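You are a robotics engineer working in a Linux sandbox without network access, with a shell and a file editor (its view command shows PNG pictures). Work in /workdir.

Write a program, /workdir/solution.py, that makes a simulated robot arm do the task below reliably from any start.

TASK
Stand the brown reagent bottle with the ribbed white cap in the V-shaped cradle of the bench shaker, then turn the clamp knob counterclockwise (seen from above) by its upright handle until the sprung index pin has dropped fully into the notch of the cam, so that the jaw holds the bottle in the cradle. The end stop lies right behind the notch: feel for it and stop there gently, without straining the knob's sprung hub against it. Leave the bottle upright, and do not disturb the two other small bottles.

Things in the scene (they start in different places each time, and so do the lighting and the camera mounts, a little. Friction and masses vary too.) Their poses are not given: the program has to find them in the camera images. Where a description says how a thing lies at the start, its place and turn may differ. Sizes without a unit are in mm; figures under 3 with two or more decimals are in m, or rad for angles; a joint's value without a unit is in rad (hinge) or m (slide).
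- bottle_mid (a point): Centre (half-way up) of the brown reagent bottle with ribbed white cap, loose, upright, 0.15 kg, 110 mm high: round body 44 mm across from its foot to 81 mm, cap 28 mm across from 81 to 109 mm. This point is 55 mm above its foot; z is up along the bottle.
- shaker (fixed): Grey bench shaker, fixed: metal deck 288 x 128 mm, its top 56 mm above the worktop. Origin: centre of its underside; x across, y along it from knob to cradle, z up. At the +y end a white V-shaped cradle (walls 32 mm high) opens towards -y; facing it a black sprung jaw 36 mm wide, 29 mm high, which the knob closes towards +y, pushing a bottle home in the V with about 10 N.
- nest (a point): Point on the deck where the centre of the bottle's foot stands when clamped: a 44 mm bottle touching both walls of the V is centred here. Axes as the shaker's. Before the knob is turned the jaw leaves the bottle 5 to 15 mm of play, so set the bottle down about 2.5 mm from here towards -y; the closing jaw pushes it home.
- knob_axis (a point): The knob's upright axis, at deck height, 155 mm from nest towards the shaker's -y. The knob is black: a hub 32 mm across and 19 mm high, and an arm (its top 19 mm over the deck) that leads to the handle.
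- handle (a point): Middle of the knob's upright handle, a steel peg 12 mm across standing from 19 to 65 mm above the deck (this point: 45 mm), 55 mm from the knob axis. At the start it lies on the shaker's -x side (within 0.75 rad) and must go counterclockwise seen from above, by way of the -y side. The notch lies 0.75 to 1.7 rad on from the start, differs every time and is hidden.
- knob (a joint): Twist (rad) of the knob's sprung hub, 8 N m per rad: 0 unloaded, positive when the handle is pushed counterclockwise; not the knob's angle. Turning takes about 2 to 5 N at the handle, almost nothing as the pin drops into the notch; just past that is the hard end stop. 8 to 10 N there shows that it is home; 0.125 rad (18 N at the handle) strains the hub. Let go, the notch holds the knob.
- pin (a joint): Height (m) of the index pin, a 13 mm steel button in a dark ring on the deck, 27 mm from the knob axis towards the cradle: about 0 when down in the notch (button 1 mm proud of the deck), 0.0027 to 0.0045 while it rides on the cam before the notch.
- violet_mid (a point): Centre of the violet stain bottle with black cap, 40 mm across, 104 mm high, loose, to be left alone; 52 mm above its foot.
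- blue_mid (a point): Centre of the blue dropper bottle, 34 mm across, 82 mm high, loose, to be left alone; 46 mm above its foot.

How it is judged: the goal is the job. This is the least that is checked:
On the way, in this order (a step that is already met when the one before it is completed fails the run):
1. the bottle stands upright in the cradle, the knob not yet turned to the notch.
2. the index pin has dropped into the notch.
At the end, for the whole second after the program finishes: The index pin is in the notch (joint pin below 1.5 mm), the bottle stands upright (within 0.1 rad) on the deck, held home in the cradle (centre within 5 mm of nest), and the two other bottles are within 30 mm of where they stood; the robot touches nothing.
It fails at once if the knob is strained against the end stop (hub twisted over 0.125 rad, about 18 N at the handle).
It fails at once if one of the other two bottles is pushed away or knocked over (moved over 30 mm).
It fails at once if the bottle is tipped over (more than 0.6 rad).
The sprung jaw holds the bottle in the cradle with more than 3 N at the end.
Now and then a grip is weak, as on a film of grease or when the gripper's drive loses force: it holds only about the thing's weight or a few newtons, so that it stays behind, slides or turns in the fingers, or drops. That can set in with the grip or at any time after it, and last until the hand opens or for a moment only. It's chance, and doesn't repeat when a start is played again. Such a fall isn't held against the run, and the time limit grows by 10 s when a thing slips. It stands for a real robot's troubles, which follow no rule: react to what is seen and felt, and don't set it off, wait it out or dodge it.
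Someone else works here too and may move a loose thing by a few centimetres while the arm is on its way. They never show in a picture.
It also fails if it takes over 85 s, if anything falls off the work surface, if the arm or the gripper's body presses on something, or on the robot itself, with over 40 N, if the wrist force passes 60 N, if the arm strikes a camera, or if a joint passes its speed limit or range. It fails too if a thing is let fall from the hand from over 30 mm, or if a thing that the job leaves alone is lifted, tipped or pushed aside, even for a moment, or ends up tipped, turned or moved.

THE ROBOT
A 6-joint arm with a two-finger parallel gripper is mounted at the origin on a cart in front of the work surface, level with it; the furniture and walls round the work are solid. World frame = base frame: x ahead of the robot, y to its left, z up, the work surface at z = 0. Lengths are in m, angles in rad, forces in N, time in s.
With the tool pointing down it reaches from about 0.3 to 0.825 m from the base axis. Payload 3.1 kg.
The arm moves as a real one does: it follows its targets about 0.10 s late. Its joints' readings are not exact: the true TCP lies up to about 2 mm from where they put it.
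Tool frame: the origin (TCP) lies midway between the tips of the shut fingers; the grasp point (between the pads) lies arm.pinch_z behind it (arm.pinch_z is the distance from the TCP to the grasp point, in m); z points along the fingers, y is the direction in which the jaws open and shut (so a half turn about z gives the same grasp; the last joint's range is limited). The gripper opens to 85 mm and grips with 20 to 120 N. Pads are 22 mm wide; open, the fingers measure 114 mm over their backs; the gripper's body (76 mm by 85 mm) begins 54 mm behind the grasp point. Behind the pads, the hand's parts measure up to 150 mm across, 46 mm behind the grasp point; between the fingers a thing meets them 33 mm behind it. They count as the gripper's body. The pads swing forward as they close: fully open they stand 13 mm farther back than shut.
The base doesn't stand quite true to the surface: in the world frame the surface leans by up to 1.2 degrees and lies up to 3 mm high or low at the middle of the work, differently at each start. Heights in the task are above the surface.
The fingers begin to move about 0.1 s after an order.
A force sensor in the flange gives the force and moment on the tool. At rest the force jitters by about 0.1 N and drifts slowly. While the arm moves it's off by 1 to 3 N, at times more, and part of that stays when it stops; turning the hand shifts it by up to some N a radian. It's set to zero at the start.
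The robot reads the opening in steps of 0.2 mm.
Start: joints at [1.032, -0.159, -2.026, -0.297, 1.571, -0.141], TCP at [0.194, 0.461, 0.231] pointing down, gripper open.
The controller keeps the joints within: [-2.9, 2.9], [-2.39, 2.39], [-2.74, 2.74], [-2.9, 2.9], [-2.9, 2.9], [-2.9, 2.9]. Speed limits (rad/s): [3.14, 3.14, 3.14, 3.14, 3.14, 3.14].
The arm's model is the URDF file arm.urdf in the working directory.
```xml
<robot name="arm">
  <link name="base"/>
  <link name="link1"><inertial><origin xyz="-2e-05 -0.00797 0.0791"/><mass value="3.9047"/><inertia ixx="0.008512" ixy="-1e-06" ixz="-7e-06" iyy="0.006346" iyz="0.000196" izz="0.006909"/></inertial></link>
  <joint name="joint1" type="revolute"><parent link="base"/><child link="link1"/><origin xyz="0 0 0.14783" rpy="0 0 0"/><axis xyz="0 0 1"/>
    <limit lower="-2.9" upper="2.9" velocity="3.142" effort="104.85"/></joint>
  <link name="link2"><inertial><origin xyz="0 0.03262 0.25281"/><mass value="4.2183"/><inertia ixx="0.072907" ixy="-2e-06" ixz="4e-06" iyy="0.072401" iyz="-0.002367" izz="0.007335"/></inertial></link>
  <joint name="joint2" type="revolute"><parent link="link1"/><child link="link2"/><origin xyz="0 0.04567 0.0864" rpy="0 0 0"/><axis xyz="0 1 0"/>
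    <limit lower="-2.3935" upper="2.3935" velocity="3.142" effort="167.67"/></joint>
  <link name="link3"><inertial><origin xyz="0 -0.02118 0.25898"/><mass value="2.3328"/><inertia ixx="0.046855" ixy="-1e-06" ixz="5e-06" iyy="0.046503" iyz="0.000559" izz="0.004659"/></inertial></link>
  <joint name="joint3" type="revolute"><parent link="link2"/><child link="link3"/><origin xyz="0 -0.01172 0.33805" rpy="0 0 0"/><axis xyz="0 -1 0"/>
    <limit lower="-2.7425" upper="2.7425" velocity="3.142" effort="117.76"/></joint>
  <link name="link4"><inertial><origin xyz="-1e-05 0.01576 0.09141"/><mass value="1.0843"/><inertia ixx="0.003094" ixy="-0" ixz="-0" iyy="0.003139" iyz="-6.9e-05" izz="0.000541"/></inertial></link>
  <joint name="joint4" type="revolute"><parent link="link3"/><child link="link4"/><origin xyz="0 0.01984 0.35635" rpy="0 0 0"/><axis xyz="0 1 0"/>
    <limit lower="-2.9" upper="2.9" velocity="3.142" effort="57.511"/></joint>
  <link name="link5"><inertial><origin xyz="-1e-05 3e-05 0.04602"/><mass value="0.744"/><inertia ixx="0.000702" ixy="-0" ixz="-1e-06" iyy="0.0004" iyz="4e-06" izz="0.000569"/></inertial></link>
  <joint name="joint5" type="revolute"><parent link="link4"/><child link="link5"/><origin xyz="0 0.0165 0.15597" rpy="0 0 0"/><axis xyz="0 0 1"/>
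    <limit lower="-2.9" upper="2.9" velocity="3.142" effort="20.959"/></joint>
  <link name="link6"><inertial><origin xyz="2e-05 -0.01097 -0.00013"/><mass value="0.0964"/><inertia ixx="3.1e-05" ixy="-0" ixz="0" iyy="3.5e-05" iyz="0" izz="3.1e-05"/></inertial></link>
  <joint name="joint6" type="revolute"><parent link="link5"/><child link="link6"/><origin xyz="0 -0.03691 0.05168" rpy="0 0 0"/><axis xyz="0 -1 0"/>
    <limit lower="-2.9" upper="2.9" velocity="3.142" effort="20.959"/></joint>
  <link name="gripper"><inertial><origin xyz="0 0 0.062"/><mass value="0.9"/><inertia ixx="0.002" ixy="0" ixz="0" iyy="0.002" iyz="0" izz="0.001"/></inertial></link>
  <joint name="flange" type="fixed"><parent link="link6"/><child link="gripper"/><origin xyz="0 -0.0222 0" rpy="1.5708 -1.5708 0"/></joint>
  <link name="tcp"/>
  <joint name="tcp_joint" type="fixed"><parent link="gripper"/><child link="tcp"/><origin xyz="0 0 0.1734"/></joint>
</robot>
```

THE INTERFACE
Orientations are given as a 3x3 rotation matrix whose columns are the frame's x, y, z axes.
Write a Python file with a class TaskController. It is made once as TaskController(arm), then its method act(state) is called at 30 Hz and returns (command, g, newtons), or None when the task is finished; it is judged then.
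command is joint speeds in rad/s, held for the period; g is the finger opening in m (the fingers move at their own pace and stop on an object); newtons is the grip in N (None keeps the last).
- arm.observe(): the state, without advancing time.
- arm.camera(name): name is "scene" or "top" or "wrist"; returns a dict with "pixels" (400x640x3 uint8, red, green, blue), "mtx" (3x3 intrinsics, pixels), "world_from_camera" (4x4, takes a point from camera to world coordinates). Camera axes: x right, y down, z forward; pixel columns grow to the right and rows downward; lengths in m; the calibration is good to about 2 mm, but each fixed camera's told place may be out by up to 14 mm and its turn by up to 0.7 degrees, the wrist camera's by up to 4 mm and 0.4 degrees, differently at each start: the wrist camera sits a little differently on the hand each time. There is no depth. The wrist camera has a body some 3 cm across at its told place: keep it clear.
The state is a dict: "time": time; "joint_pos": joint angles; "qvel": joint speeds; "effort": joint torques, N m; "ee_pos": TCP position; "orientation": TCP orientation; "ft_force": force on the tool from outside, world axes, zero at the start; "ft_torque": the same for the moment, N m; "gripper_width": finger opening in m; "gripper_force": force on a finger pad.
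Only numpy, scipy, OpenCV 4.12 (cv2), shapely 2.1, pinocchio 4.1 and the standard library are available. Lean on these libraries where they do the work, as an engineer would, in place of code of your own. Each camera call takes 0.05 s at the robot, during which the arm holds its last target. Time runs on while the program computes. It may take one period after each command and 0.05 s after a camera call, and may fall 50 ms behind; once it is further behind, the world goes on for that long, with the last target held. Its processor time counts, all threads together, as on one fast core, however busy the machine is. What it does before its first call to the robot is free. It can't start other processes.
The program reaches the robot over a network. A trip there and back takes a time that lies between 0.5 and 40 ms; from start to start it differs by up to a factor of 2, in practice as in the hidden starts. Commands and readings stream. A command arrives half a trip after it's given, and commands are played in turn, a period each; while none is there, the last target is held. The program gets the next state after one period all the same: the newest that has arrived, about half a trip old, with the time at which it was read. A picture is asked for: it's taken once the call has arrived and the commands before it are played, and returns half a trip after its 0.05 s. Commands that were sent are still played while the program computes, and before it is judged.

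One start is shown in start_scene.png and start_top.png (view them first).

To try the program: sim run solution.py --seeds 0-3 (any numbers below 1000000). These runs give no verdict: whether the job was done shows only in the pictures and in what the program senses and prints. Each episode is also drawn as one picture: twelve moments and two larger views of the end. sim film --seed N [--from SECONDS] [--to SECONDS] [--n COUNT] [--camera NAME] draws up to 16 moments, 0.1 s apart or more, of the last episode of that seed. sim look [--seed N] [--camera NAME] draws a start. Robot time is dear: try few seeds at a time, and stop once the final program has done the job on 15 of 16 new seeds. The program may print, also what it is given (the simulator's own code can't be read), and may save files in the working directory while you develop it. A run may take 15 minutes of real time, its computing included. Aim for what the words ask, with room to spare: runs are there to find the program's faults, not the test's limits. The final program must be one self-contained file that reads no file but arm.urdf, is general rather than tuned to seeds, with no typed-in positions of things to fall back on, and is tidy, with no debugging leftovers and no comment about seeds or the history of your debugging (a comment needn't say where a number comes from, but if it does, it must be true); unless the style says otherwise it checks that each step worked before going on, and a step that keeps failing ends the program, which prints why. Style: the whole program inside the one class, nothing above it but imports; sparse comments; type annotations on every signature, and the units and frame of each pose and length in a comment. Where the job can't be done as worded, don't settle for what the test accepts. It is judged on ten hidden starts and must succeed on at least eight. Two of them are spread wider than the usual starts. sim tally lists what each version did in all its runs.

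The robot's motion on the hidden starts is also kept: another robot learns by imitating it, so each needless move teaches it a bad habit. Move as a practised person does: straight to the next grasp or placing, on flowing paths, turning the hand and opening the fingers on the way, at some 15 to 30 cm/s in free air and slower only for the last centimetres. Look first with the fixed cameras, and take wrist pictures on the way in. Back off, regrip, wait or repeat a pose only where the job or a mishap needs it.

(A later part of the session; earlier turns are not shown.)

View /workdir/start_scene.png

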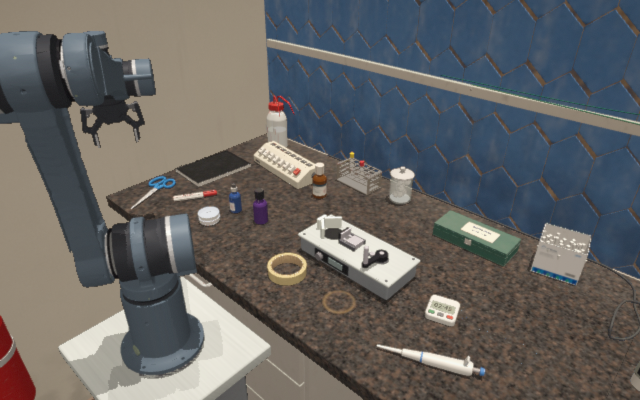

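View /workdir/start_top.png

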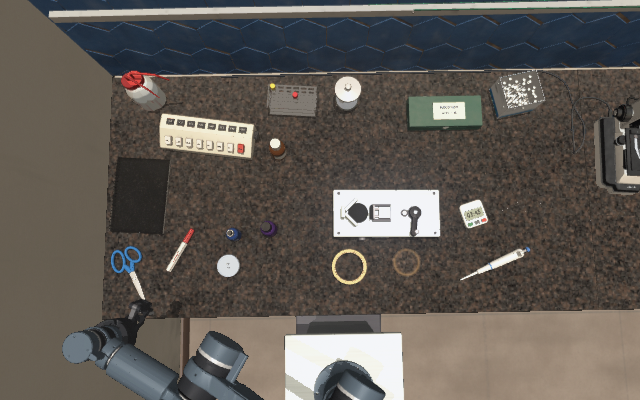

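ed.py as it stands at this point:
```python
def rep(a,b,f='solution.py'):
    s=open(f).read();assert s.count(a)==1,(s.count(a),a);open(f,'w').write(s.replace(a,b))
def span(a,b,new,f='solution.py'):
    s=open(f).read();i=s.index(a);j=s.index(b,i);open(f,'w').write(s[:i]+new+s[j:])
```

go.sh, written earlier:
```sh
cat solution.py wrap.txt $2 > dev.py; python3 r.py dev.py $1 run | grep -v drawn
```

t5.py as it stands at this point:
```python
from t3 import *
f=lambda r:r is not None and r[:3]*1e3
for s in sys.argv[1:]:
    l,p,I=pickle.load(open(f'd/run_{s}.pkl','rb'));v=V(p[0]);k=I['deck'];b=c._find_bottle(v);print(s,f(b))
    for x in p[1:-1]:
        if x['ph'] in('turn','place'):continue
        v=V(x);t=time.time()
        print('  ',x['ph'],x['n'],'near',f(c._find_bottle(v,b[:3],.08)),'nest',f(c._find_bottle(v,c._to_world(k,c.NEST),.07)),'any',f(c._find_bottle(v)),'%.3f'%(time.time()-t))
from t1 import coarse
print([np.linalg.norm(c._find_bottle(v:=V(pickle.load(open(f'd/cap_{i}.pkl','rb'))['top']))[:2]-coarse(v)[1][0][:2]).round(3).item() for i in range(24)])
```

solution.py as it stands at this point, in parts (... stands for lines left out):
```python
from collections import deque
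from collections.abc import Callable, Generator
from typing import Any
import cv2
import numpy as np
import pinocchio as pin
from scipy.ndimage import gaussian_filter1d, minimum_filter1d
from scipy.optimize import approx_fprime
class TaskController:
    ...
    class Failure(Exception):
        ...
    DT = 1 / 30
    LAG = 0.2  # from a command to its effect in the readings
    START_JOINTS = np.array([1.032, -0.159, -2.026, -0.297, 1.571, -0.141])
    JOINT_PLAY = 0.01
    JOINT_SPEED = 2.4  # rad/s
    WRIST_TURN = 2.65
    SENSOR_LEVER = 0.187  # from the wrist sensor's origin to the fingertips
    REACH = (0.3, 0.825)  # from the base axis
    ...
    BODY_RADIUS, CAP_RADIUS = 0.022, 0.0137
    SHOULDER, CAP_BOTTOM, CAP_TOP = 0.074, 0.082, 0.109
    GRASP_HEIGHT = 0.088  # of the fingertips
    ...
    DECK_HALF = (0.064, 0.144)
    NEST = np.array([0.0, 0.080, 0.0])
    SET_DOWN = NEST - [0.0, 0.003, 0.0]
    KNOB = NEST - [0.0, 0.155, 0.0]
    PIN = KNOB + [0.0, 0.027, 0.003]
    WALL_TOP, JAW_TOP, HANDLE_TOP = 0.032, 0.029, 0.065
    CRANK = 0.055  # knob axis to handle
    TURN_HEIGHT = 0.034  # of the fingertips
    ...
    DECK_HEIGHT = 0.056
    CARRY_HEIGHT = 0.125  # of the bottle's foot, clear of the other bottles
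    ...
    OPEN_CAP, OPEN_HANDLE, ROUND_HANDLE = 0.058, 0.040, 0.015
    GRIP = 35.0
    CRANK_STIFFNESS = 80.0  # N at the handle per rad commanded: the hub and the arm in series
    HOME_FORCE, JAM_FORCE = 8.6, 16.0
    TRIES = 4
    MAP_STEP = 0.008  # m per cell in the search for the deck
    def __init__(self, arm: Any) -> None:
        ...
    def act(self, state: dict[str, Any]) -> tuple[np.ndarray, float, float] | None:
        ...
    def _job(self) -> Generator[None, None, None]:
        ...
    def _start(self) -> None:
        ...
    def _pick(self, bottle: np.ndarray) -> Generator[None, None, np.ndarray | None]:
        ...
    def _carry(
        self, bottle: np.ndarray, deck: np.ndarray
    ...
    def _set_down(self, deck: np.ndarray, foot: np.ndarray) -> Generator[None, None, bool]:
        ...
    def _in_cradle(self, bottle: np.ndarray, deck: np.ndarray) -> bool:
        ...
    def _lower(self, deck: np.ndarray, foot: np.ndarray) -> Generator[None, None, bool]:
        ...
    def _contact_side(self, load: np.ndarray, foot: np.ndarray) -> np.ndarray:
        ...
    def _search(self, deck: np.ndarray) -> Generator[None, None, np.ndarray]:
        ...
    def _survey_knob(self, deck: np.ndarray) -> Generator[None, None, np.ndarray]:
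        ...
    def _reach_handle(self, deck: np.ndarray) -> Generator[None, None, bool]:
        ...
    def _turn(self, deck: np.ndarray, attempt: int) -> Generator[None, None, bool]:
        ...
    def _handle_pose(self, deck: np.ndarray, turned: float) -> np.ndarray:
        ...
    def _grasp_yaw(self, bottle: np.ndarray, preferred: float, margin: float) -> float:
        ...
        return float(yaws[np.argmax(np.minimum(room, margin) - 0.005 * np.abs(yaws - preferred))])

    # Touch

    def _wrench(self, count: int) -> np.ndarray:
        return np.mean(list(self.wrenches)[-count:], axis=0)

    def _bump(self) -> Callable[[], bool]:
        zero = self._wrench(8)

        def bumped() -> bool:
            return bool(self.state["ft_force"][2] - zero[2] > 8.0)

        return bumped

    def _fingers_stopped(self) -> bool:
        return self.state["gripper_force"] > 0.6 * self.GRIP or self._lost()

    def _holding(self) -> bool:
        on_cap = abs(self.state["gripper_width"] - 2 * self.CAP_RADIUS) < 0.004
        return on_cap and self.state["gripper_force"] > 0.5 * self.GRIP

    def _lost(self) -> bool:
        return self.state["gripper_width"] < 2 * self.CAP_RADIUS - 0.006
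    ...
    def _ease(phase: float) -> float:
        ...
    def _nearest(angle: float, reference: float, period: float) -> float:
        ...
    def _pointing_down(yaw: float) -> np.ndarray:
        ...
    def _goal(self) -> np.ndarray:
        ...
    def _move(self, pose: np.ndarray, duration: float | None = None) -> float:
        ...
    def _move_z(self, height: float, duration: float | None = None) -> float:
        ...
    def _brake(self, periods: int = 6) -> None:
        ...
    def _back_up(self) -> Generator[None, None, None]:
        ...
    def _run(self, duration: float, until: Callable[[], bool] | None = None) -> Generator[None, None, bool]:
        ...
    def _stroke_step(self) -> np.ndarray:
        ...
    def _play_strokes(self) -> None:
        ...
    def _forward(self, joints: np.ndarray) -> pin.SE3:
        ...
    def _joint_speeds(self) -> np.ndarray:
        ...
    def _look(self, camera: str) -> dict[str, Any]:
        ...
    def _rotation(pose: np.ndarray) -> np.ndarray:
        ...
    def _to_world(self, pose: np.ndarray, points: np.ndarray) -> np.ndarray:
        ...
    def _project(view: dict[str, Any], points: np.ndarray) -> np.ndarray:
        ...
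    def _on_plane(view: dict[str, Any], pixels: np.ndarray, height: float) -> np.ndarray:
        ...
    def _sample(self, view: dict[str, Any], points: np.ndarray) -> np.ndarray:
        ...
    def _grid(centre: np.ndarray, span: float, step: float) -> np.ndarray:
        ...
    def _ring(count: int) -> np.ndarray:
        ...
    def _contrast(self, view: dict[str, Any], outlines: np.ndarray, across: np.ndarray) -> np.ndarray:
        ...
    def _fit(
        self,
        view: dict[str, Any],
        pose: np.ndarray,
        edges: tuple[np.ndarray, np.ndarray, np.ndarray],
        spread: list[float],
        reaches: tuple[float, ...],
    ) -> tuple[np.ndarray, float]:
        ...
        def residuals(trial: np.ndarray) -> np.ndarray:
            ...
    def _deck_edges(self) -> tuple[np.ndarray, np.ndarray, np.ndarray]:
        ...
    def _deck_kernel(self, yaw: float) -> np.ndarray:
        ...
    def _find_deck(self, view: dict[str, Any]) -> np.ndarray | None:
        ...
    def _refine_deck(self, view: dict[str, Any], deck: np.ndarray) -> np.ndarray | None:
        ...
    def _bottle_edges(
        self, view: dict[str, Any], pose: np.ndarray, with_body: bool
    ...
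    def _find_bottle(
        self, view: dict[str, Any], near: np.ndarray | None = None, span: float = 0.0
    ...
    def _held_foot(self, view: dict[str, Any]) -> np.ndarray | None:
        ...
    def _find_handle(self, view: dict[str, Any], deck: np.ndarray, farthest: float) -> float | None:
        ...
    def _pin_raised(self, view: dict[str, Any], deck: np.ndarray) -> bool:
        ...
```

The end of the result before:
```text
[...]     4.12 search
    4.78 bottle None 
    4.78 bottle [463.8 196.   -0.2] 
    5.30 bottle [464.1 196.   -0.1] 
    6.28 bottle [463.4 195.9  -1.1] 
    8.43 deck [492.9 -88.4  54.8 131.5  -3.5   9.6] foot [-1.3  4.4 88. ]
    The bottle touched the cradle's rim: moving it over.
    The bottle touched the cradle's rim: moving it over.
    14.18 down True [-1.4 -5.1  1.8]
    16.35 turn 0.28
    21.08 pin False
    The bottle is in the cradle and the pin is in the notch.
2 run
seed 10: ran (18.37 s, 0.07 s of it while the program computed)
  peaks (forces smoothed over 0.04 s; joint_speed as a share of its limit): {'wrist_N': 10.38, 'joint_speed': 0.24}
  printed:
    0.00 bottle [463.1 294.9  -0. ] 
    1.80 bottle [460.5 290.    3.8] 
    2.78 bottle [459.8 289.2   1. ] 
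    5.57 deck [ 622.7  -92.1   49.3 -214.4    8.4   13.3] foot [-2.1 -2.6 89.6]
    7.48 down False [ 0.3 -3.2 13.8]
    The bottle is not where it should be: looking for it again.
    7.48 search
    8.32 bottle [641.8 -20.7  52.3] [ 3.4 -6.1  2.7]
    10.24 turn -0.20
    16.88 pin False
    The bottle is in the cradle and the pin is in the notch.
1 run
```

```bash
cd /workdir; python3 -c "
import pickle,numpy as np
for s,a,b in((8,3.3,4.2),(9,6.6,7.4)):
  l,p,I=pickle.load(open(f'd/run_{s}.pkl','rb'))
  for e in l[::2]:
    if a<e['time']<b:print('%.2f'%e['time'],(e['ee_pos']*1e3).round(1),e['gripper_width'],round(e['gripper_force'],1),e['ft_force'].round(1))
"; sed -n 1,330p solution.py; awk 'length>120' solution.py
```

```text
3.35 [464.8 197.8  88. ] 0.05445 0.0 [-1.6  4.  -0.4]
3.42 [464.8 197.1  87.8] 0.04488 0.0 [-2.4  4.   0.4]
3.48 [464.9 196.6  87.7] 0.034815 0.0 [-2.2  4.2 -0. ]
3.55 [465.3 195.7  87.8] 0.02739 34.6 [-1.8  4.4 -0.6]
3.62 [465.3 195.6  87.8] 0.02739 34.7 [-2.   3.9  1.2]
3.68 [465.3 195.5  87.8] 0.02739 34.5 [-1.5  4.1 -0.3]
3.75 [465.3 195.4  87.7] 0.027555 28.3 [-1.4  4.  -1. ]
3.82 [465.2 195.3  87.6] 0.028215 7.1 [-1.2  4.2 -0.1]
3.88 [463.3 194.6  88. ] 0.028215 6.3 [-1.   3.3 -1.3]
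3.95 [460.8 193.8  91.7] 0.028215 5.5 [-1.   3.9 -2.5]
4.02 [460.7 193.8 101.4] 0.028215 3.0 [-1.9  4.5 -1.1]
4.08 [461.2 194.  114.9] 0.02343 0.0 [-2.2  4.8 -1. ]
4.15 [461.7 194.1 130.5] 0.012705 0.0 [-2.6  3.2 -0.8]
6.63 [527.  407.2  84.2] 0.049665 0.0 [-0.8 -1.2  0.1]
6.70 [527.  407.2  84.2] 0.039765 0.0 [-0.7 -1.7 -0.4]
6.77 [526.9 407.3  84.3] 0.0297 0.6 [-1.5 -0.7  0.8]
6.83 [527.  407.3  84.4] 0.02739 34.4 [-0.9 -1.5  0.6]
6.90 [527.  407.3  84.4] 0.02739 34.5 [-1.  -1.6  1.1]
6.97 [526.9 407.3  84.3] 0.027225 35.0 [-1.5 -1.9  0.6]
7.03 [526.8 407.3  84.2] 0.027885 18.1 [-1.1 -1.5 -1.2]
7.10 [526.7 407.2  84.1] 0.02805 11.5 [ 0.1 -1.3  0.7]
7.17 [524.3 405.6  84.3] 0.02805 10.8 [-0.  -1.4 -2.5]
7.23 [522.4 404.5  89.7] 0.02805 8.9 [-1.1 -1.2 -4. ]
7.30 [523.  404.8 102.3] 0.02805 3.1 [-0.8 -2.2 -1.6]
7.37 [523.6 405.3 118.1] 0.018975 0.0 [-1.1 -3.7 -1.7]
from collections import deque
from collections.abc import Callable, Generator
from typing import Any

import cv2
import numpy as np
import pinocchio as pin
from scipy.ndimage import gaussian_filter1d, minimum_filter1d
from scipy.optimize import approx_fprime


class TaskController:
    """Stands the reagent bottle in the shaker's cradle and turns the clamp knob home.

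    Units are m, rad, N and s, and the frame is the world's, unless a comment says otherwise.
    A hand pose is (x, y, z, yaw): the TCP and the heading of the tool's x axis, tool pointing down.
    A body pose is (x, y, z, yaw, lean about x, lean about y).
    Bottle frame: origin at the centre of the foot, z up along the bottle.
    Deck frame: origin at the centre of the deck's top, y from knob to cradle, z up.
    """

    class Failure(Exception):
        """A step that could not be completed."""

    DT = 1 / 30
    LAG = 0.2  # from a command to its effect in the readings
    START_JOINTS = np.array([1.032, -0.159, -2.026, -0.297, 1.571, -0.141])
    JOINT_PLAY = 0.01
    JOINT_SPEED = 2.4  # rad/s
    WRIST_TURN = 2.65
    SENSOR_LEVER = 0.187  # from the wrist sensor's origin to the fingertips
    REACH = (0.3, 0.825)  # from the base axis

    # Bottle frame, m.
    BODY_RADIUS, CAP_RADIUS = 0.022, 0.0137
    SHOULDER, CAP_BOTTOM, CAP_TOP = 0.074, 0.082, 0.109
    GRASP_HEIGHT = 0.088  # of the fingertips

    # Deck frame, m.
    DECK_HALF = (0.064, 0.144)
    NEST = np.array([0.0, 0.080, 0.0])
    SET_DOWN = NEST - [0.0, 0.003, 0.0]
    KNOB = NEST - [0.0, 0.155, 0.0]
    PIN = KNOB + [0.0, 0.027, 0.003]
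    WALL_TOP, JAW_TOP, HANDLE_TOP = 0.032, 0.029, 0.065
    CRANK = 0.055  # knob axis to handle
    TURN_HEIGHT = 0.034  # of the fingertips

    # Above the worktop, m.
    DECK_HEIGHT = 0.056
    CARRY_HEIGHT = 0.125  # of the bottle's foot, clear of the other bottles

    # Finger openings, m. The handle is held loosely, so the stiff arm cannot bind the crank.
    OPEN_CAP, OPEN_HANDLE, ROUND_HANDLE = 0.058, 0.040, 0.015

    GRIP = 35.0
    CRANK_STIFFNESS = 80.0  # N at the handle per rad commanded: the hub and the arm in series
    HOME_FORCE, JAM_FORCE = 8.6, 16.0
    TRIES = 4
    MAP_STEP = 0.008  # m per cell in the search for the deck

    def __init__(self, arm: Any) -> None:
        cv2.setNumThreads(1)
        self.arm = arm
        self.model = pin.buildModelFromUrdf("arm.urdf")
        self.data = self.model.createData()
        self.tcp = self.model.getFrameId("tcp")
        self.state: dict[str, Any] = {}
        self.joints = self.START_JOINTS.copy()  # commanded
        self.hand = np.zeros(4)  # commanded hand pose
        self.tilt = np.zeros(3)  # rotation vector of the hand's initial tilt, faded out
        self.strokes: list[list[Any]] = []  # [hand pose change, periods, periods played]
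        self.opening = self.OPEN_CAP
        self.wrenches: deque[np.ndarray] = deque(maxlen=8)
        self.camera_from_tool = np.eye(4)
        self.view: dict[str, Any] = {}  # the latest picture
        self.handle_bearing: float | None = None  # from the knob axis, deck frame
        self.deck_kernels = {yaw: self._deck_kernel(yaw) for yaw in np.arange(-np.pi, np.pi, np.pi / 24)}
        self.script = self._job()

    def act(self, state: dict[str, Any]) -> tuple[np.ndarray, float, float] | None:
        self.state = state
        self.wrenches.append(np.r_[state["ft_force"], state["ft_torque"]])
        try:
            next(self.script)
        except StopIteration:
            return None
        except self.Failure as failure:
            print(f"Giving up: {failure}")
            return None
        self._play_strokes()
        return self._joint_speeds(), self.opening, self.GRIP

    # The job

    def _job(self) -> Generator[None, None, None]:
        self._start()
        for _ in range(self.TRIES):
            view = self._look("top")
            deck, bottle = self._find_deck(view), self._find_bottle(view)
            if deck is not None and bottle is not None:
                break
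            yield
        else:
            raise self.Failure(f"the {'shaker' if deck is None else 'bottle'} is not to be seen")

        for _ in range(self.TRIES):
            grasped = yield from self._pick(bottle)
            if grasped is not None:
                deck, foot = yield from self._carry(grasped, deck)
                if foot is not None and (yield from self._set_down(deck, foot)):
                    break
            print("The bottle is not where it should be: looking for it again.")
            bottle = yield from self._search(deck)
            if self._in_cradle(bottle, deck):
                break
        else:
            raise self.Failure("the bottle could not be brought into the cradle")

        for attempt in range(self.TRIES - 1):
            if attempt or self.handle_bearing is None:
                deck = yield from self._survey_knob(deck)
            if (yield from self._reach_handle(deck)) and (yield from self._turn(deck, attempt)):
                if not self._pin_raised(self._look("wrist"), deck):
                    print("The bottle is in the cradle and the pin is in the notch.")
                    return
            print("The knob is not home yet.")
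        raise self.Failure("the knob could not be turned until the pin dropped into the notch")

    def _start(self) -> None:
        measured = self.state["joint_pos"]
        self.joints = np.clip(self.START_JOINTS, measured - self.JOINT_PLAY, measured + self.JOINT_PLAY)
        tool = self._forward(self.joints)
        self.hand = np.r_[tool.translation, np.arctan2(tool.rotation[1, 0], tool.rotation[0, 0])]
        self.tilt = pin.log3(tool.rotation @ self._pointing_down(self.hand[3]).T)
        camera = self.arm.camera("wrist")["world_from_camera"]
        self.camera_from_tool = np.linalg.inv(camera) @ self._forward(measured).homogeneous

    def _pick(self, bottle: np.ndarray) -> Generator[None, None, np.ndarray | None]:
        """Grips the bottle (a body pose) by its cap; returns its refined pose, or None if it was missed."""
        self.opening = self.OPEN_CAP
        yaw = self._grasp_yaw(bottle, np.arctan2(bottle[1], bottle[0]), 0.024)
        duration = self._move(np.r_[bottle[:2], bottle[2] + self.CAP_TOP + 0.04, yaw])
        yield from self._run(duration - 0.2)

        for attempt in range(self.TRIES):
            seen = self._find_bottle(self._look("wrist"), bottle[:3], 0.08)
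            if seen is None:
                return None
            bottle = seen
            grasp = bottle[:3] + [0, 0, self.GRASP_HEIGHT]
            miss = self.state["orientation"].T @ (grasp - self._goal()[:3])  # tool frame
            if np.all(np.abs(miss) < [0.005, 0.006, 0.005]):
                break
            if attempt and np.hypot(*miss[:2]) > 0.015:
                yield from self._run(self._move_z(bottle[2] + self.CAP_TOP + 0.02))
            yaw = self._grasp_yaw(bottle, yaw, 0.012)
            duration = self._move(np.r_[grasp[:2], self._goal()[2], yaw])
            yield from self._run(duration - 0.4)
            if (yield from self._run(self._move_z(grasp[2], None if attempt else 0.85) + 0.1, self._bump())):
                yield from self._back_up()
        else:
            return None

        for _ in range(2):
            self.opening = 0.0
            yield from self._run(0.9, self._fingers_stopped)
            yield from self._run(0.1)
            if self._holding():
                return bottle
            print("The grip on the cap is not firm.")
            self.opening = self.OPEN_CAP
            empty = self._lost()
            yield from self._run(0.4)
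            if empty:
                break
        return None

    def _carry(
        self, bottle: np.ndarray, deck: np.ndarray
    ) -> Generator[None, None, tuple[np.ndarray, np.ndarray | None]]:
        """Takes body poses; returns the deck's refined one and the bottle's foot (tool frame; None if lost)."""
        height = max(bottle[2], deck[2] - self.DECK_HEIGHT) + self.CARRY_HEIGHT + self.GRASP_HEIGHT
        self._move_z(height, 0.95)
        if (yield from self._run(0.5, self._lost)):
            return deck, None
        yaw = self._nearest(deck[3], 0.0, np.pi)
        duration = self._move(np.r_[self._to_world(deck, self.SET_DOWN)[:2], height, yaw])
        if (yield from self._run(duration - 0.15, self._lost)):
            return deck, None

        for _ in range(self.TRIES):
            view = self._look("wrist")
            fitted, foot = self._refine_deck(view, deck), self._held_foot(view)
            if fitted is not None and foot is not None:
                self.handle_bearing = self._find_handle(view, fitted, 1.1)
                return fitted, foot
            if (yield from self._run(self._move(self._goal() + [-0.012, 0.012, 0.0, 0.0]), self._lost)):
                return deck, None
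        raise self.Failure("the wrist camera cannot make out the deck and the held bottle")

    def _set_down(self, deck: np.ndarray, foot: np.ndarray) -> Generator[None, None, bool]:
        """Stands the foot (tool frame) in the cradle and lets go; True if it is felt or seen to be there."""
        if not (yield from self._lower(deck, foot)):
            return False
        landing = self.state["ee_pos"] + self.state["orientation"] @ foot
        self.opening = self.OPEN_CAP
        yield from self._run(0.2)
        place = self._to_world(deck, self.SET_DOWN)
        if np.linalg.norm(landing - place) < 0.006:
            return True
        seen = self._find_bottle(self._look("wrist"), place, 0.03)
        return seen is not None and self._in_cradle(seen, deck)

    def _in_cradle(self, bottle: np.ndarray, deck: np.ndarray) -> bool:
        return bool(np.linalg.norm(bottle[:3] - self._to_world(deck, self.SET_DOWN)) < 0.013)

    def _lower(self, deck: np.ndarray, foot: np.ndarray) -> Generator[None, None, bool]:
        """Lowers the foot (tool frame) until it lands in the cradle; False if the bottle is lost on the way."""
        target = self._to_world(deck, self.SET_DOWN + [0, 0, self.WALL_TOP])
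        floor = target[2] - self.WALL_TOP
        for _ in range(self.TRIES + 2):
            yaw = self._goal()[3]
            above = target + [0, 0, 0.006] - self._pointing_down(yaw) @ foot
            self._move(np.r_[above[:2], self._goal()[2], yaw], 0.6)
            if (yield from self._run(self._move_z(above[2], 0.7), self._lost)):
                return False

            zero, speed, aligned = self._wrench(6), 0.0, 0
            deadline = self.state["time"] + 2.0
            while (load := self._wrench(2) - zero)[2] < 3.5:
                if self._lost():
                    return False
                position = self.state["ee_pos"] + self.state["orientation"] @ foot
                height = self.hand[2] - foot[2] - floor
                if height < -0.012:
                    return True
                # The joints have play: the foot enters only once the measured pose has settled over the cradle.
                if aligned < 4:
                    aligned = aligned + 1 if np.hypot(*(target - position)[:2]) < 0.0012 else 0
                if aligned < 4 and self.state["time"] < deadline:
                    wanted = 3.0 * (height - self.WALL_TOP - 0.004)
                elif height > self.JAW_TOP - 0.002:
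                    wanted = 0.018
                else:
                    wanted = float(np.clip(6.0 * (height - 0.003), 0.01, 0.05))
                speed = min(wanted, speed + 0.25 * self.DT)
                self.hand[2] -= speed * self.DT
                yield

            position = self.state["ee_pos"] + self.state["orientation"] @ foot
            if position[2] - floor < self.JAW_TOP / 2:
                self._move_z(self.state["ee_pos"][2], 0.1)
                return True
            print("The bottle touched the cradle's rim: moving it over.")
            target[:2] -= 0.002 * self._contact_side(load, position)
            yield from self._run(self._move_z(self.state["ee_pos"][2] + 0.004, 0.2))
        raise self.Failure("the bottle keeps catching on the cradle")

    def _contact_side(self, load: np.ndarray, foot: np.ndarray) -> np.ndarray:
        """Level unit vector from the foot's centre to where the wrench (about the sensor) acts."""
        sensor = self.state["ee_pos"] - self.SENSOR_LEVER * self.state["orientation"][:, 2]
        moment = load[3:] - np.cross(foot - sensor, load[:3])
        return np.array([-moment[1], moment[0]]) / (np.hypot(*moment[:2]) + 1e-9)

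    def _search(self, deck: np.ndarray) -> Generator[None, None, np.ndarray]:
        """Returns the body pose of the bottle after a mishap."""
        self._brake()
        self.opening = self.OPEN_CAP
        yield from self._run(self._move_z(max(self._goal()[2], deck[2] + self.CAP_TOP + 0.04)) + self.LAG)
        for _ in range(self.TRIES - 1):
            view = self._look("wrist")
            for near, span in ((self._to_world(deck, self.NEST), 0.07), (None, 0.0)):
                if (bottle := self._find_bottle(view, near, span)) is not None:
                    return bottle
            if (bottle := self._find_bottle(self._look("top"))) is not None:
                if np.all(np.abs((bottle[:3] - deck[:3]) @ self._rotation(deck))[:2] < self.DECK_HALF):
                    bottle[2] = deck[2]
                return bottle
            yield from self._run(self._move(self._goal() + [-0.03, 0.03, 0.04, 0.0]) + self.LAG)
        raise self.Failure("the bottle is not standing anywhere in sight")

    def _survey_knob(self, deck: np.ndarray) -> Generator[None, None, np.ndarray]:
        """Finds the handle afresh from above; takes and returns the deck's body pose."""
        yaw = self._nearest(deck[3], 0.0, np.pi)
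        lookout = self._to_world(deck, self.KNOB) - self._pointing_down(yaw) @ [0.04, 0.0, 0.14]
        yield from self._run(self._move(np.r_[lookout, yaw]))
        view = self._look("wrist")
        if (fitted := self._refine_deck(view, deck)) is not None:
            deck = fitted
        self.handle_bearing = self._find_handle(view, deck, 2.6)
        if self.handle_bearing is None:
            raise self.Failure("the knob's handle is not to be seen")
        return deck

    def _reach_handle(self, deck: np.ndarray) -> Generator[None, None, bool]:
        """Puts the fingers either side of the handle; False if they land on something."""
        self._move_z(max(self._goal()[2], deck[2] + self.CAP_TOP + 0.024), 0.5)
        yield from self._run(0.3)
        pose = self._handle_pose(deck, 0.0)
        duration = self._move(np.r_[pose[:2], self._goal()[2], pose[3]])
        yield from self._run(0.3)
        self.opening = self.OPEN_HANDLE
        yield from self._run(duration - 0.8)
        if (yield from self._run(self._move_z(pose[2], 1.1) - 0.1, self._bump())):
            yield from self._back_up()
            return False
        return True

    def _turn(self, deck: np.ndarray, attempt: int) -> Generator[None, None, bool]:
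        """Turns the handle to the end stop and lets go; False if the stop was not found."""
        self.opening = self.ROUND_HANDLE
        yield from self._run(0.1)
        zero = self._wrench(4)
        free_run = 0.0 if attempt else 0.6  # rad known to lie before the notch
        needed = self.HOME_FORCE + 0.7 * attempt
        turned, speed, held, touched = 0.0, 0.0, 0, False
        recent = deque([0.0], maxlen=round(self.LAG / self.DT))
        deadline = self.state["time"] + 15.0
        while held < 5 and turned < (2.2 if touched else 0.6) and self.state["time"] < deadline:
            # The push is taken from the moment, which unlike the force hardly drifts as the hand turns.
            bearing = deck[3] + self.handle_bearing + recent[0]
            moment = (self._wrench(2) - zero)[3:5]
            push = -moment @ [np.cos(bearing), np.sin(bearing)] / self.SENSOR_LEVER
            if np.hypot(*moment) / self.SENSOR_LEVER > self.JAM_FORCE:
                break
            touched = touched or push > 1.5
            held = held + 1 if push > needed and turned > free_run else 0

            # Go only as fast as leaves the push within bounds if the stop were reached this instant.
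```

```bash
cd /workdir; python3 - <<'E'
from ed import *
rep('''        yaw = self._grasp_yaw(bottle, np.arctan2(bottle[1], bottle[0]), 0.024)
        duration = self._move(np.r_[bottle[:2], bottle[2] + self.CAP_TOP + 0.04, yaw])
        yield from self._run(duration - 0.2)

        for attempt in range''','''        yaw = self._goal()[3]
        if np.linalg.norm(bottle[:2] - self._goal()[:2]) > 0.03:
            hover = bottle[2] + self.CAP_TOP + 0.04
            if self._goal()[2] < hover:
                yield from self._run(self._move_z(hover) - 0.2)
            yaw = self._grasp_yaw(bottle, np.arctan2(bottle[1], bottle[0]), 0.024)
            yield from self._run(self._move(np.r_[bottle[:2], hover, yaw]) - 0.2)

        for _ in range''')
rep("            if attempt and np.hypot(*miss[:2]) > 0.015:","            if miss[2] < 0.035 and np.hypot(*miss[:2]) > 0.015:")
rep("self._move_z(grasp[2], None if attempt else 0.85) + 0.1","self._move_z(grasp[2], 0.35 + 8 * abs(miss[2])) + 0.1")
span("        self._move_z(height, 0.95)","        for _ in range(self.TRIES):\n            view = self._look(\"wrist\")\n            fitted",'''        grasp = self._goal()
        self._move_z(height, 0.95)
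        slipping = yield from self._run(0.5, self._slipping)
        if not slipping:
            yaw = self._nearest(deck[3], 0.0, np.pi)
            duration = self._move(np.r_[self._to_world(deck, self.SET_DOWN)[:2], height, yaw])
            slipping = yield from self._run(0.25, self._slipping)
        if slipping:
            yield from self._put_back(grasp)
            return deck, None
        if (yield from self._run(duration - 0.4, self._lost)):
            return deck, None

''')
rep("    def _set_down(",'''    def _put_back(self, grasp: np.ndarray) -> Generator[None, None, None]:
        """Returns to the hand pose of the grasp, feeling for the worktop as the bottle may have slid down."""
        print("The grip has gone weak: setting the bottle back.")
        self._brake(4)
        duration = self._move(np.r_[grasp[:2], min(self._goal()[2], grasp[2] + 0.026), grasp[3]])
        if self.hand[2] < grasp[2] + 0.004:
            return
        yield from self._run(duration)
        landed = self._bump(5.0)
        while self.hand[2] > grasp[2] and not (landed() or self._lost()):
            self.hand[2] -= 0.025 * self.DT
            yield

    def _set_down(''')
rep("def _bump(self)","def _bump(self, force: float = 8.0)");rep("zero[2] > 8.0","zero[2] > force")
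rep('''    def _holding(self) -> bool:''','''    def _slipping(self) -> bool:''')
rep('''        return on_cap and self.state["gripper_force"] > 0.5 * self.GRIP''','''        return not on_cap or self.state["gripper_force"] < 0.55 * self.GRIP''')
rep("if self._holding():","if not self._slipping():")
rep('''        yield from self._run(self._move_z(max(self._goal()[2], deck[2] + self.CAP_TOP + 0.04)) + self.LAG)
        for _ in range(self.TRIES - 1):''','''        yield from self._run(0.45)
        for _ in range(self.TRIES):''')
rep('''            yield from self._run(self._move(self._goal() + [-0.03, 0.03, 0.04, 0.0]) + self.LAG)''','''            yield from self._run(self._move_z(self._goal()[2] + 0.05) - 0.2)
            yield from self._run(self._move(self._goal() + [-0.02, 0.03, 0.0, 0.0]) + self.LAG)''')
rep("    LAG = 0.2  # from","    LAG = 0.2  # s from")
rep("JOINT_PLAY = 0.01\n","JOINT_PLAY = 0.01  # rad\n");rep("WRIST_TURN = 2.65\n","WRIST_TURN = 2.65  # rad, from the middle of the last joint's range\n")
rep("0.187  # from","0.187  # m, tool z, from");rep("0.825)  # from","0.825)  # m from")
rep("    GRIP = 35.0\n","    GRIP = 35.0  # N\n");rep("8.6, 16.0\n","8.6, 16.0  # N at the handle\n")
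E
cat > fa.txt <<'E'
    def _slipping(s):
        if s.ph=='place' and not hasattr(s,'did') and s.state['time']-s.t0>(.6 if s.hand[0]>.5 else .1):s.did=1;return True
        return super()._slipping()
E
sh go.sh 14-15 fa.txt
```

```text
seed 14: ran (18.98 s, 0.07 s of it while the program computed)
  peaks (forces smoothed over 0.04 s; joint_speed as a share of its limit): {'wrist_N': 10.23, 'joint_speed': 0.27}
  printed:
    0.00 bottle [472.5 106.6  -0. ] 
    2.50 bottle [474.   91.7   1. ] 
    3.48 bottle [473.7  91.   -0.2] 
    The grip has gone weak: setting the bottle back.
    The bottle is not where it should be: looking for it again.
    4.08 search
    4.54 bottle None 
    4.54 bottle [471.7  91.3  -0.4] 
    4.54 bottle [471.8  91.3  -0.3] 
    5.14 bottle [471.8  91.2  -0.3] 
    7.16 deck [ 571.9 -153.8   55.   172.4   -4.8   -8.3] foot [-0.1  0.6 88.5]
    9.54 down True [ 0.4 -3.1  2.7]
    11.68 turn 0.10
    17.48 pin False
    The bottle is in the cradle and the pin is in the notch.
seed 15: ran (21.71 s, 0.07 s of it while the program computed)
  peaks (forces smoothed over 0.04 s; joint_speed as a share of its limit): {'wrist_N': 9.89, 'joint_speed': 0.22}
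  printed:
    0.00 bottle [575.5 199.4  -0. ] 
    2.58 bottle [574.6 194.2   2.8] 
    3.52 bottle [573.6 194.4   0.9] 
    The grip has gone weak: setting the bottle back.
    The bottle is not where it should be: looking for it again.
    6.55 search
    7.02 bottle None 
    7.02 bottle [573.7 196.    0.8] 
    7.02 bottle [573.8 196.    1. ] 
    9.05 deck [ 521.4  -44.6   52.5 -278.3    3.1   -8.3] foot [-0.4 -4.2 88.6]
    11.57 down True [ 0.3 -3.2  2.1]
    13.63 turn -0.18
    20.20 pin False
    The bottle is in the cradle and the pin is in the notch.
2 run
```

```bash
cd /workdir; sim run solution.py --seeds 100-107
```

```text
seed 100: ran (17.93 s, 0.12 s of it while the program computed)
  peaks (forces smoothed over 0.04 s; joint_speed as a share of its limit): {'wrist_N': 11.2, 'joint_speed': 0.36}
  printed:
    The bottle is in the cradle and the pin is in the notch.
seed 101: ran (17.52 s, 0.11 s of it while the program computed)
  peaks (forces smoothed over 0.04 s; joint_speed as a share of its limit): {'wrist_N': 11.37, 'joint_speed': 0.24}
  printed:
    The bottle is in the cradle and the pin is in the notch.
seed 102: ran (19.67 s, 0.11 s of it while the program computed)
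  peaks (forces smoothed over 0.04 s; joint_speed as a share of its limit): {'wrist_N': 10.51, 'joint_speed': 0.26}; upsets: ['reagent_amber was moved 26 mm at 1.4 s']
  printed:
    The grip has gone weak: setting the bottle back.
    The bottle is not where it should be: looking for it again.
    The bottle is in the cradle and the pin is in the notch.
seed 103: ran (16.11 s, 0.1 s of it while the program computed)
  peaks (forces smoothed over 0.04 s; joint_speed as a share of its limit): {'wrist_N': 11.33, 'joint_speed': 0.26}; upsets: ['reagent_amber was moved 18 mm at 1.3 s']
  printed:
    The bottle is in the cradle and the pin is in the notch.
seed 104: ran (17.97 s)
  peaks (forces smoothed over 0.04 s; joint_speed as a share of its limit): {'wrist_N': 10.86, 'joint_speed': 0.21}
  printed:
    The bottle is in the cradle and the pin is in the notch.
seed 105: ran (17.29 s, 0.12 s of it while the program computed)
  peaks (forces smoothed over 0.04 s; joint_speed as a share of its limit): {'wrist_N': 10.96, 'joint_speed': 0.24}; upsets: ['reagent_amber was moved 29 mm at 1.4 s']
  printed:
    The bottle is in the cradle and the pin is in the notch.
seed 106: ran (16.14 s)
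  peaks (forces smoothed over 0.04 s; joint_speed as a share of its limit): {'wrist_N': 9.91, 'joint_speed': 0.28}
  printed:
    The bottle is in the cradle and the pin is in the notch.
seed 107: ran (18.74 s, 0.05 s of it while the program computed)
  peaks (forces smoothed over 0.04 s; joint_speed as a share of its limit): {'wrist_N': 10.7, 'joint_speed': 0.24}
  printed:
    The grip has gone weak: setting the bottle back.
    The bottle is not where it should be: looking for it again.
    The bottle is in the cradle and the pin is in the notch.
seed 100 drawn, picture: /workdir/pics/film_62_100.png
seed 101 drawn, picture: /workdir/pics/film_62_101.png
seed 102 drawn, picture: /workdir/pics/film_62_102.png
seed 103 drawn, picture: /workdir/pics/film_62_103.png
seed 104 drawn, picture: /workdir/pics/film_62_104.png
seed 105 drawn, picture: /workdir/pics/film_62_105.png
seed 106 drawn, picture: /workdir/pics/film_62_106.png
seed 107 drawn, picture: /workdir/pics/film_62_107.png
8 run
```

View /workdir/pics/film_62_102.png

```bash
cd /workdir; sim run solution.py --seeds 108-115
```

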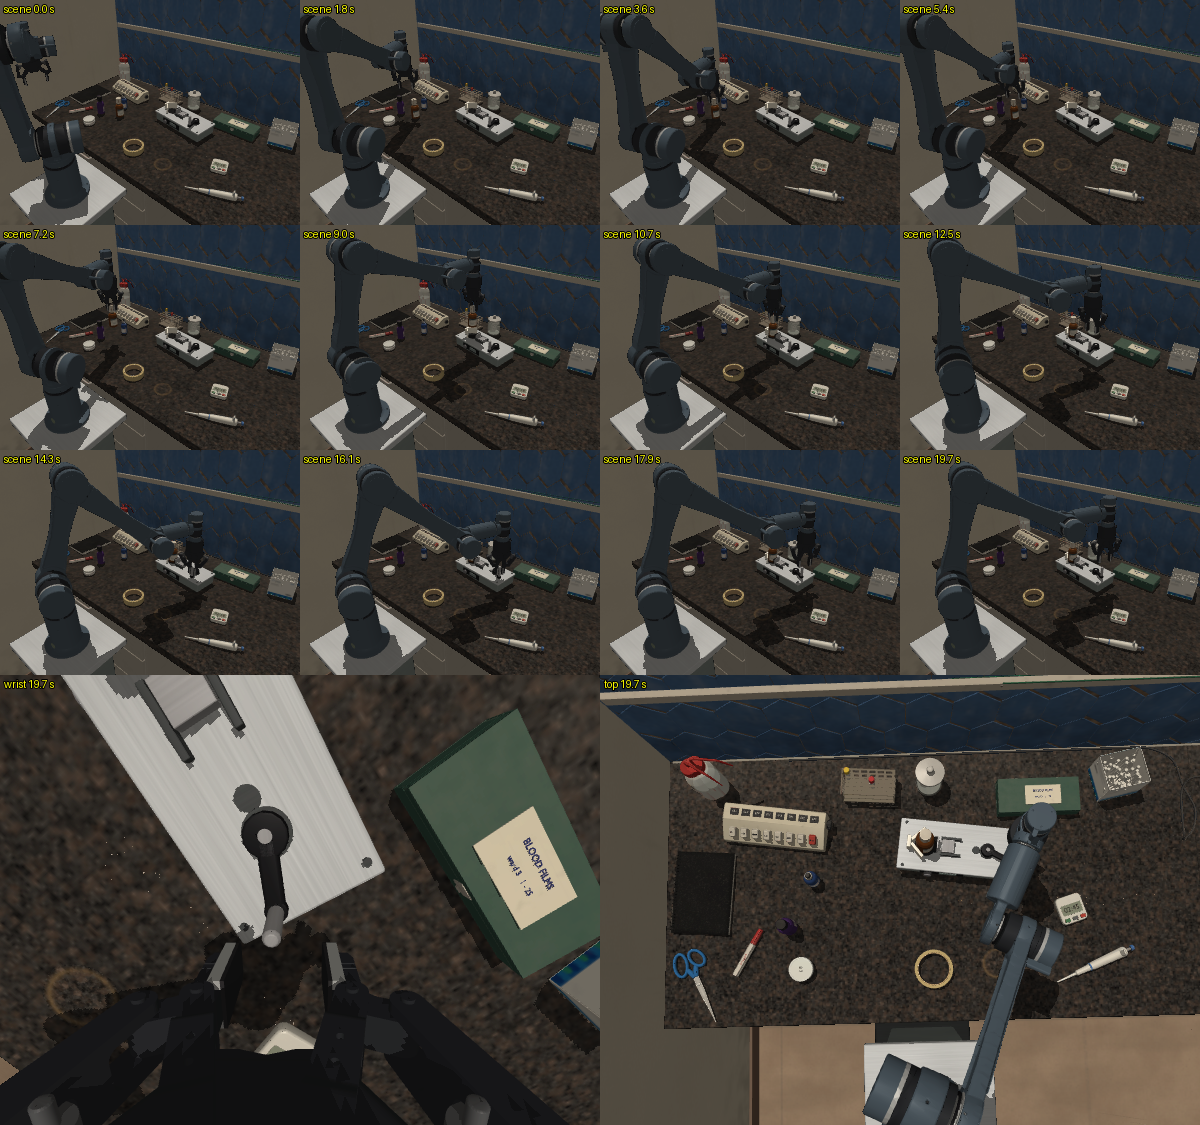

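```text
seed 108: ran (18.22 s, 0.12 s of it while the program computed)
  peaks (forces smoothed over 0.04 s; joint_speed as a share of its limit): {'wrist_N': 11.07, 'joint_speed': 0.28}; upsets: ['reagent_amber was moved 27 mm at 1.1 s']
  printed:
    The bottle is in the cradle and the pin is in the notch.
seed 109: ran (16.74 s, 0.13 s of it while the program computed)
  peaks (forces smoothed over 0.04 s; joint_speed as a share of its limit): {'wrist_N': 10.44, 'joint_speed': 0.26}
  printed:
    The bottle is in the cradle and the pin is in the notch.
seed 110: ran (17.93 s, 0.12 s of it while the program computed)
  peaks (forces smoothed over 0.04 s; joint_speed as a share of its limit): {'wrist_N': 11.16, 'joint_speed': 0.27}
  printed:
    The bottle is in the cradle and the pin is in the notch.
seed 111: ran (16.72 s, 0.14 s of it while the program computed)
  peaks (forces smoothed over 0.04 s; joint_speed as a share of its limit): {'wrist_N': 10.07, 'joint_speed': 0.24}
  printed:
    The bottle is in the cradle and the pin is in the notch.
seed 112: ran (18.21 s, 0.07 s of it while the program computed)
  peaks (forces smoothed over 0.04 s; joint_speed as a share of its limit): {'wrist_N': 10.96, 'joint_speed': 0.29}
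  printed:
    The bottle is in the cradle and the pin is in the notch.
seed 113: ran (17.22 s, 0.07 s of it while the program computed)
  peaks (forces smoothed over 0.04 s; joint_speed as a share of its limit): {'wrist_N': 11.01, 'joint_speed': 0.3}
  printed:
    The bottle is in the cradle and the pin is in the notch.
seed 114: ran (17.0 s, 0.07 s of it while the program computed)
  peaks (forces smoothed over 0.04 s; joint_speed as a share of its limit): {'wrist_N': 11.39, 'joint_speed': 0.24}
  printed:
    The bottle is in the cradle and the pin is in the notch.
seed 115: ran (19.45 s, 0.07 s of it while the program computed)
  peaks (forces smoothed over 0.04 s; joint_speed as a share of its limit): {'wrist_N': 10.15, 'joint_speed': 0.27}
  printed:
    The bottle is in the cradle and the pin is in the notch.
seed 108 drawn, picture: /workdir/pics/film_70_108.png
seed 109 drawn, picture: /workdir/pics/film_70_109.png
seed 110 drawn, picture: /workdir/pics/film_70_110.png
seed 111 drawn, picture: /workdir/pics/film_70_111.png
seed 112 drawn, picture: /workdir/pics/film_70_112.png
seed 113 drawn, picture: /workdir/pics/film_70_113.png
seed 114 drawn, picture: /workdir/pics/film_70_114.png
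seed 115 drawn, picture: /workdir/pics/film_70_115.png
8 run
```

```bash
cd /workdir; python3 -c "
import cv2,numpy as np,glob
o=[]
for s in range(100,116):
    a=cv2.imread(glob.glob(f'pics/film_*_{s}.png')[0]);im=np.hstack([a[725:1005,170:370],a[745:1025,710:1090]]).copy();cv2.putText(im,str(s),(2,14),0,.5,(0,0,255));o.append(im)
o+=[o[0]*0]*2
cv2.imwrite('m.png',np.vstack([np.hstack(o[i:i+3]) for i in range(0,18,3)]))"; grep -nE 'dbg|seed|pickle|open\(|lambda' solution.py; sim tally | tail -20
```

View /workdir/m.png

```text
version 1, cap.py: 2 runs, on seeds 0-1; peak wrist force 0 N, highest fall 0 mm, largest shift of a thing to be left alone 0 mm
version 2, cap.py: 24 runs, on seeds 0-23; peak wrist force 1 N, highest fall 0 mm, largest shift of a thing to be left alone 0 mm
version 3, ex.py: 4 runs, on seeds 0-3; peak wrist force 6 N, highest fall 0 mm, largest shift of a thing to be left alone 0 mm
version 4, dev.py: 4 runs, on seeds 0-3; peak wrist force 60 N, highest fall 0 mm, largest shift of a thing to be left alone 0 mm
version 5, dev.py: 6 runs, on seeds 0-5; peak wrist force 12 N, highest fall 0 mm, largest shift of a thing to be left alone 0 mm
version 6, dev.py: 8 runs, on seeds 6-13; peak wrist force 14 N, highest fall 0 mm, largest shift of a thing to be left alone 0 mm
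version 7, dev.py: 1 runs, on seeds 9; peak wrist force 10 N, highest fall 0 mm, largest shift of a thing to be left alone 0 mm
version 8, dev.py: 2 runs, on seeds 7-8; peak wrist force 11 N, highest fall 0 mm, largest shift of a thing to be left alone 0 mm
version 9, dev.py: 1 runs, on seeds 10; peak wrist force 10 N, highest fall 7 mm, largest shift of a thing to be left alone 0 mm
version 10, dev.py: 2 runs, on seeds 14-15; peak wrist force 10 N, highest fall 0 mm, largest shift of a thing to be left alone 0 mm
version 11, solution.py as it stands: 16 runs, on seeds 100-115; peak wrist force 11 N, highest fall 1 mm, largest shift of a thing to be left alone 0 mm
```

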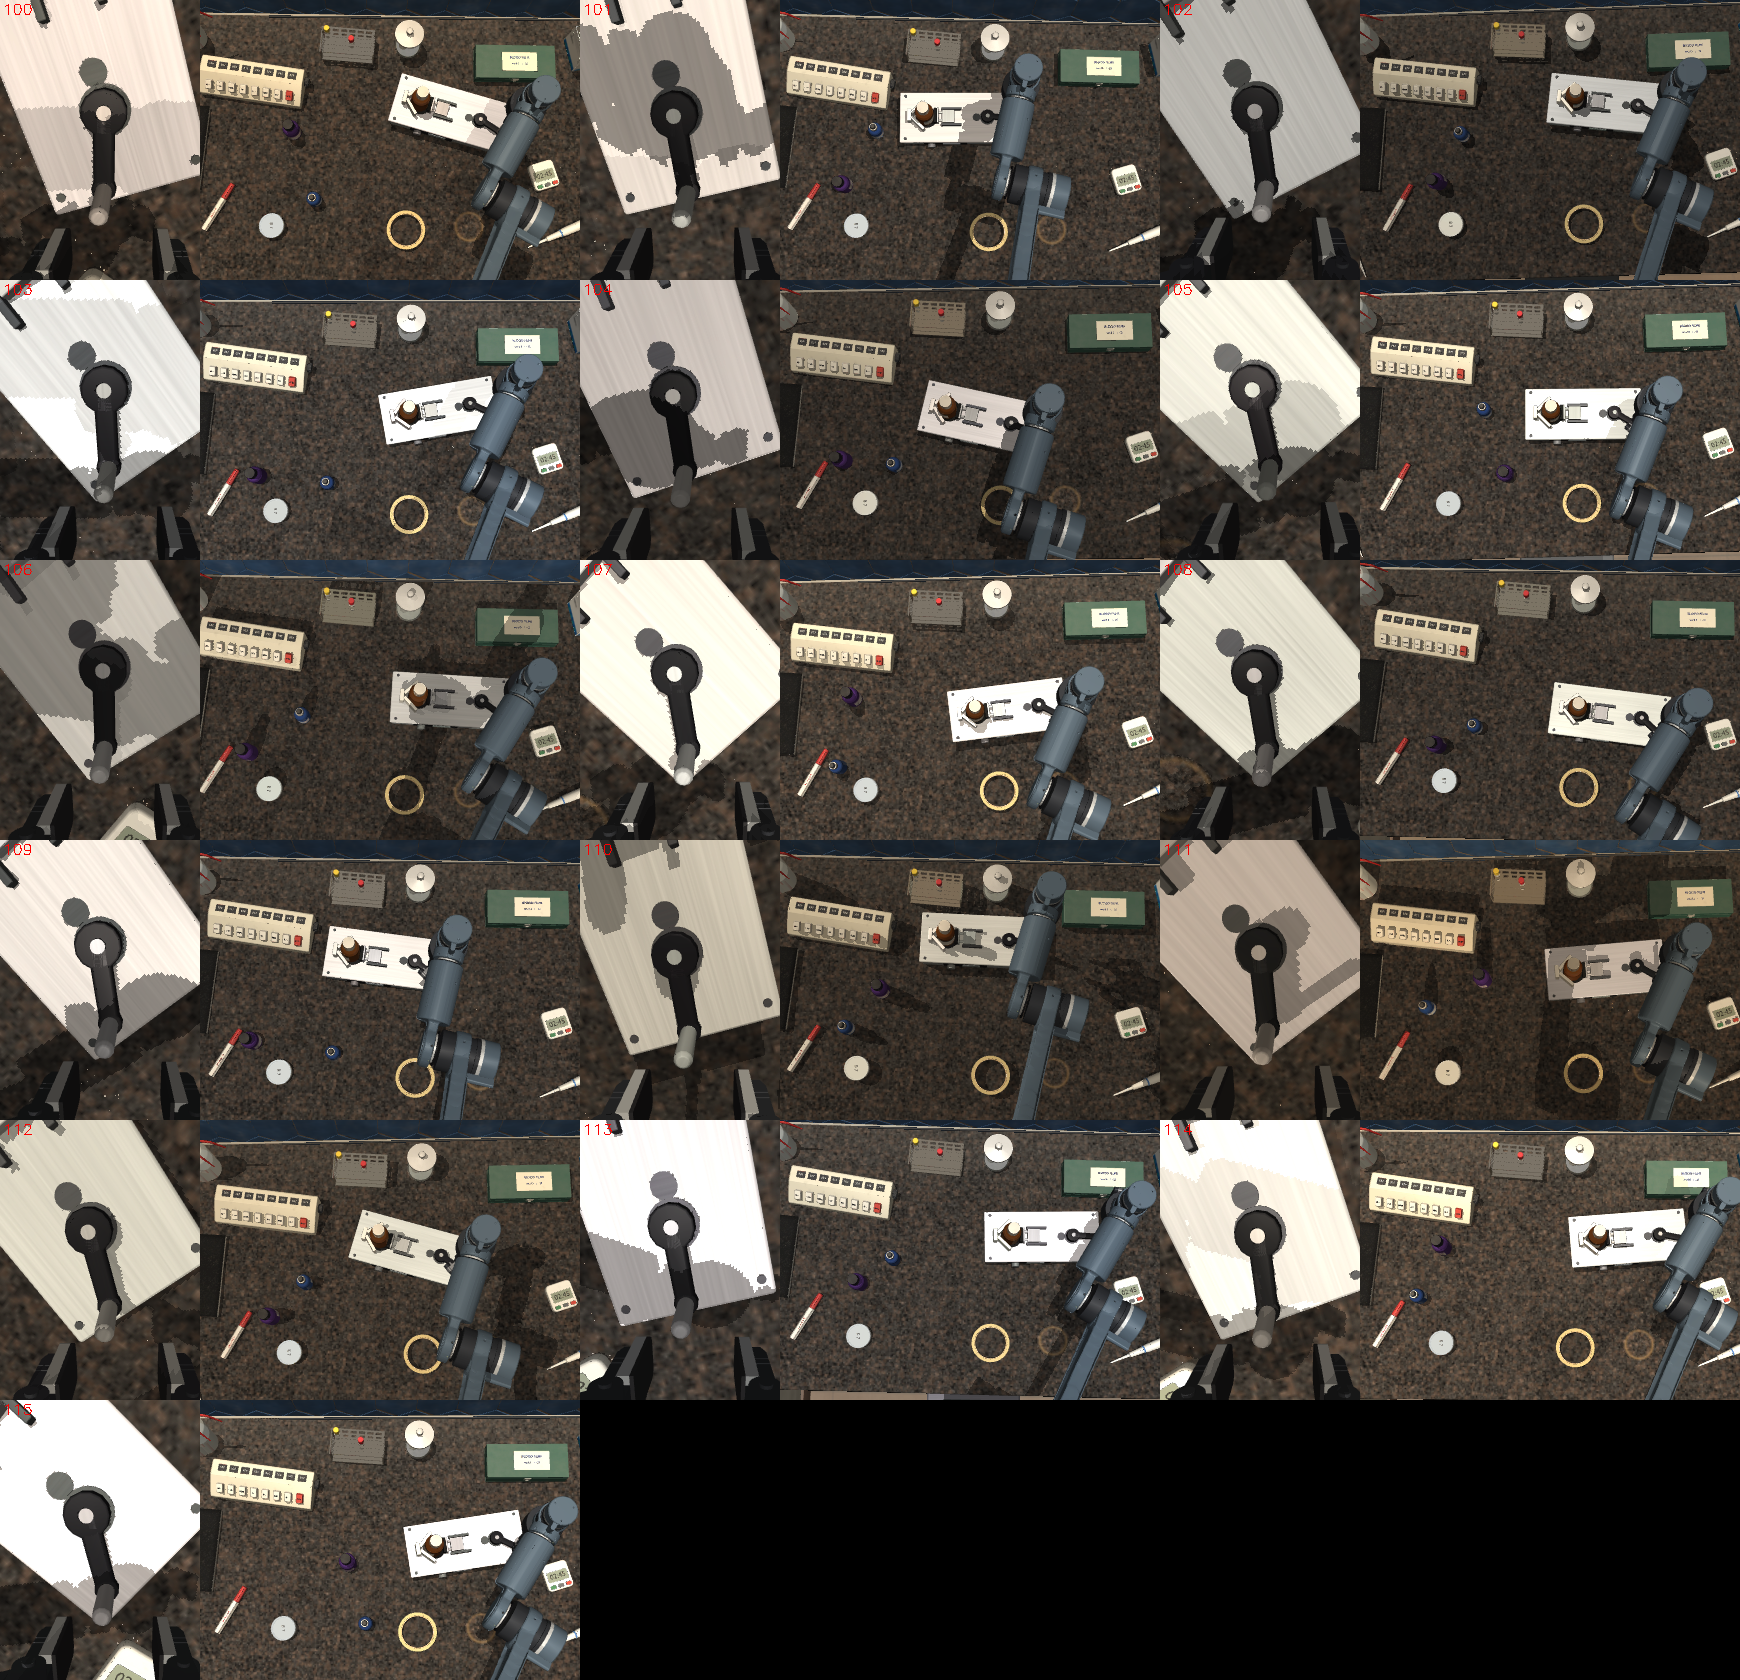

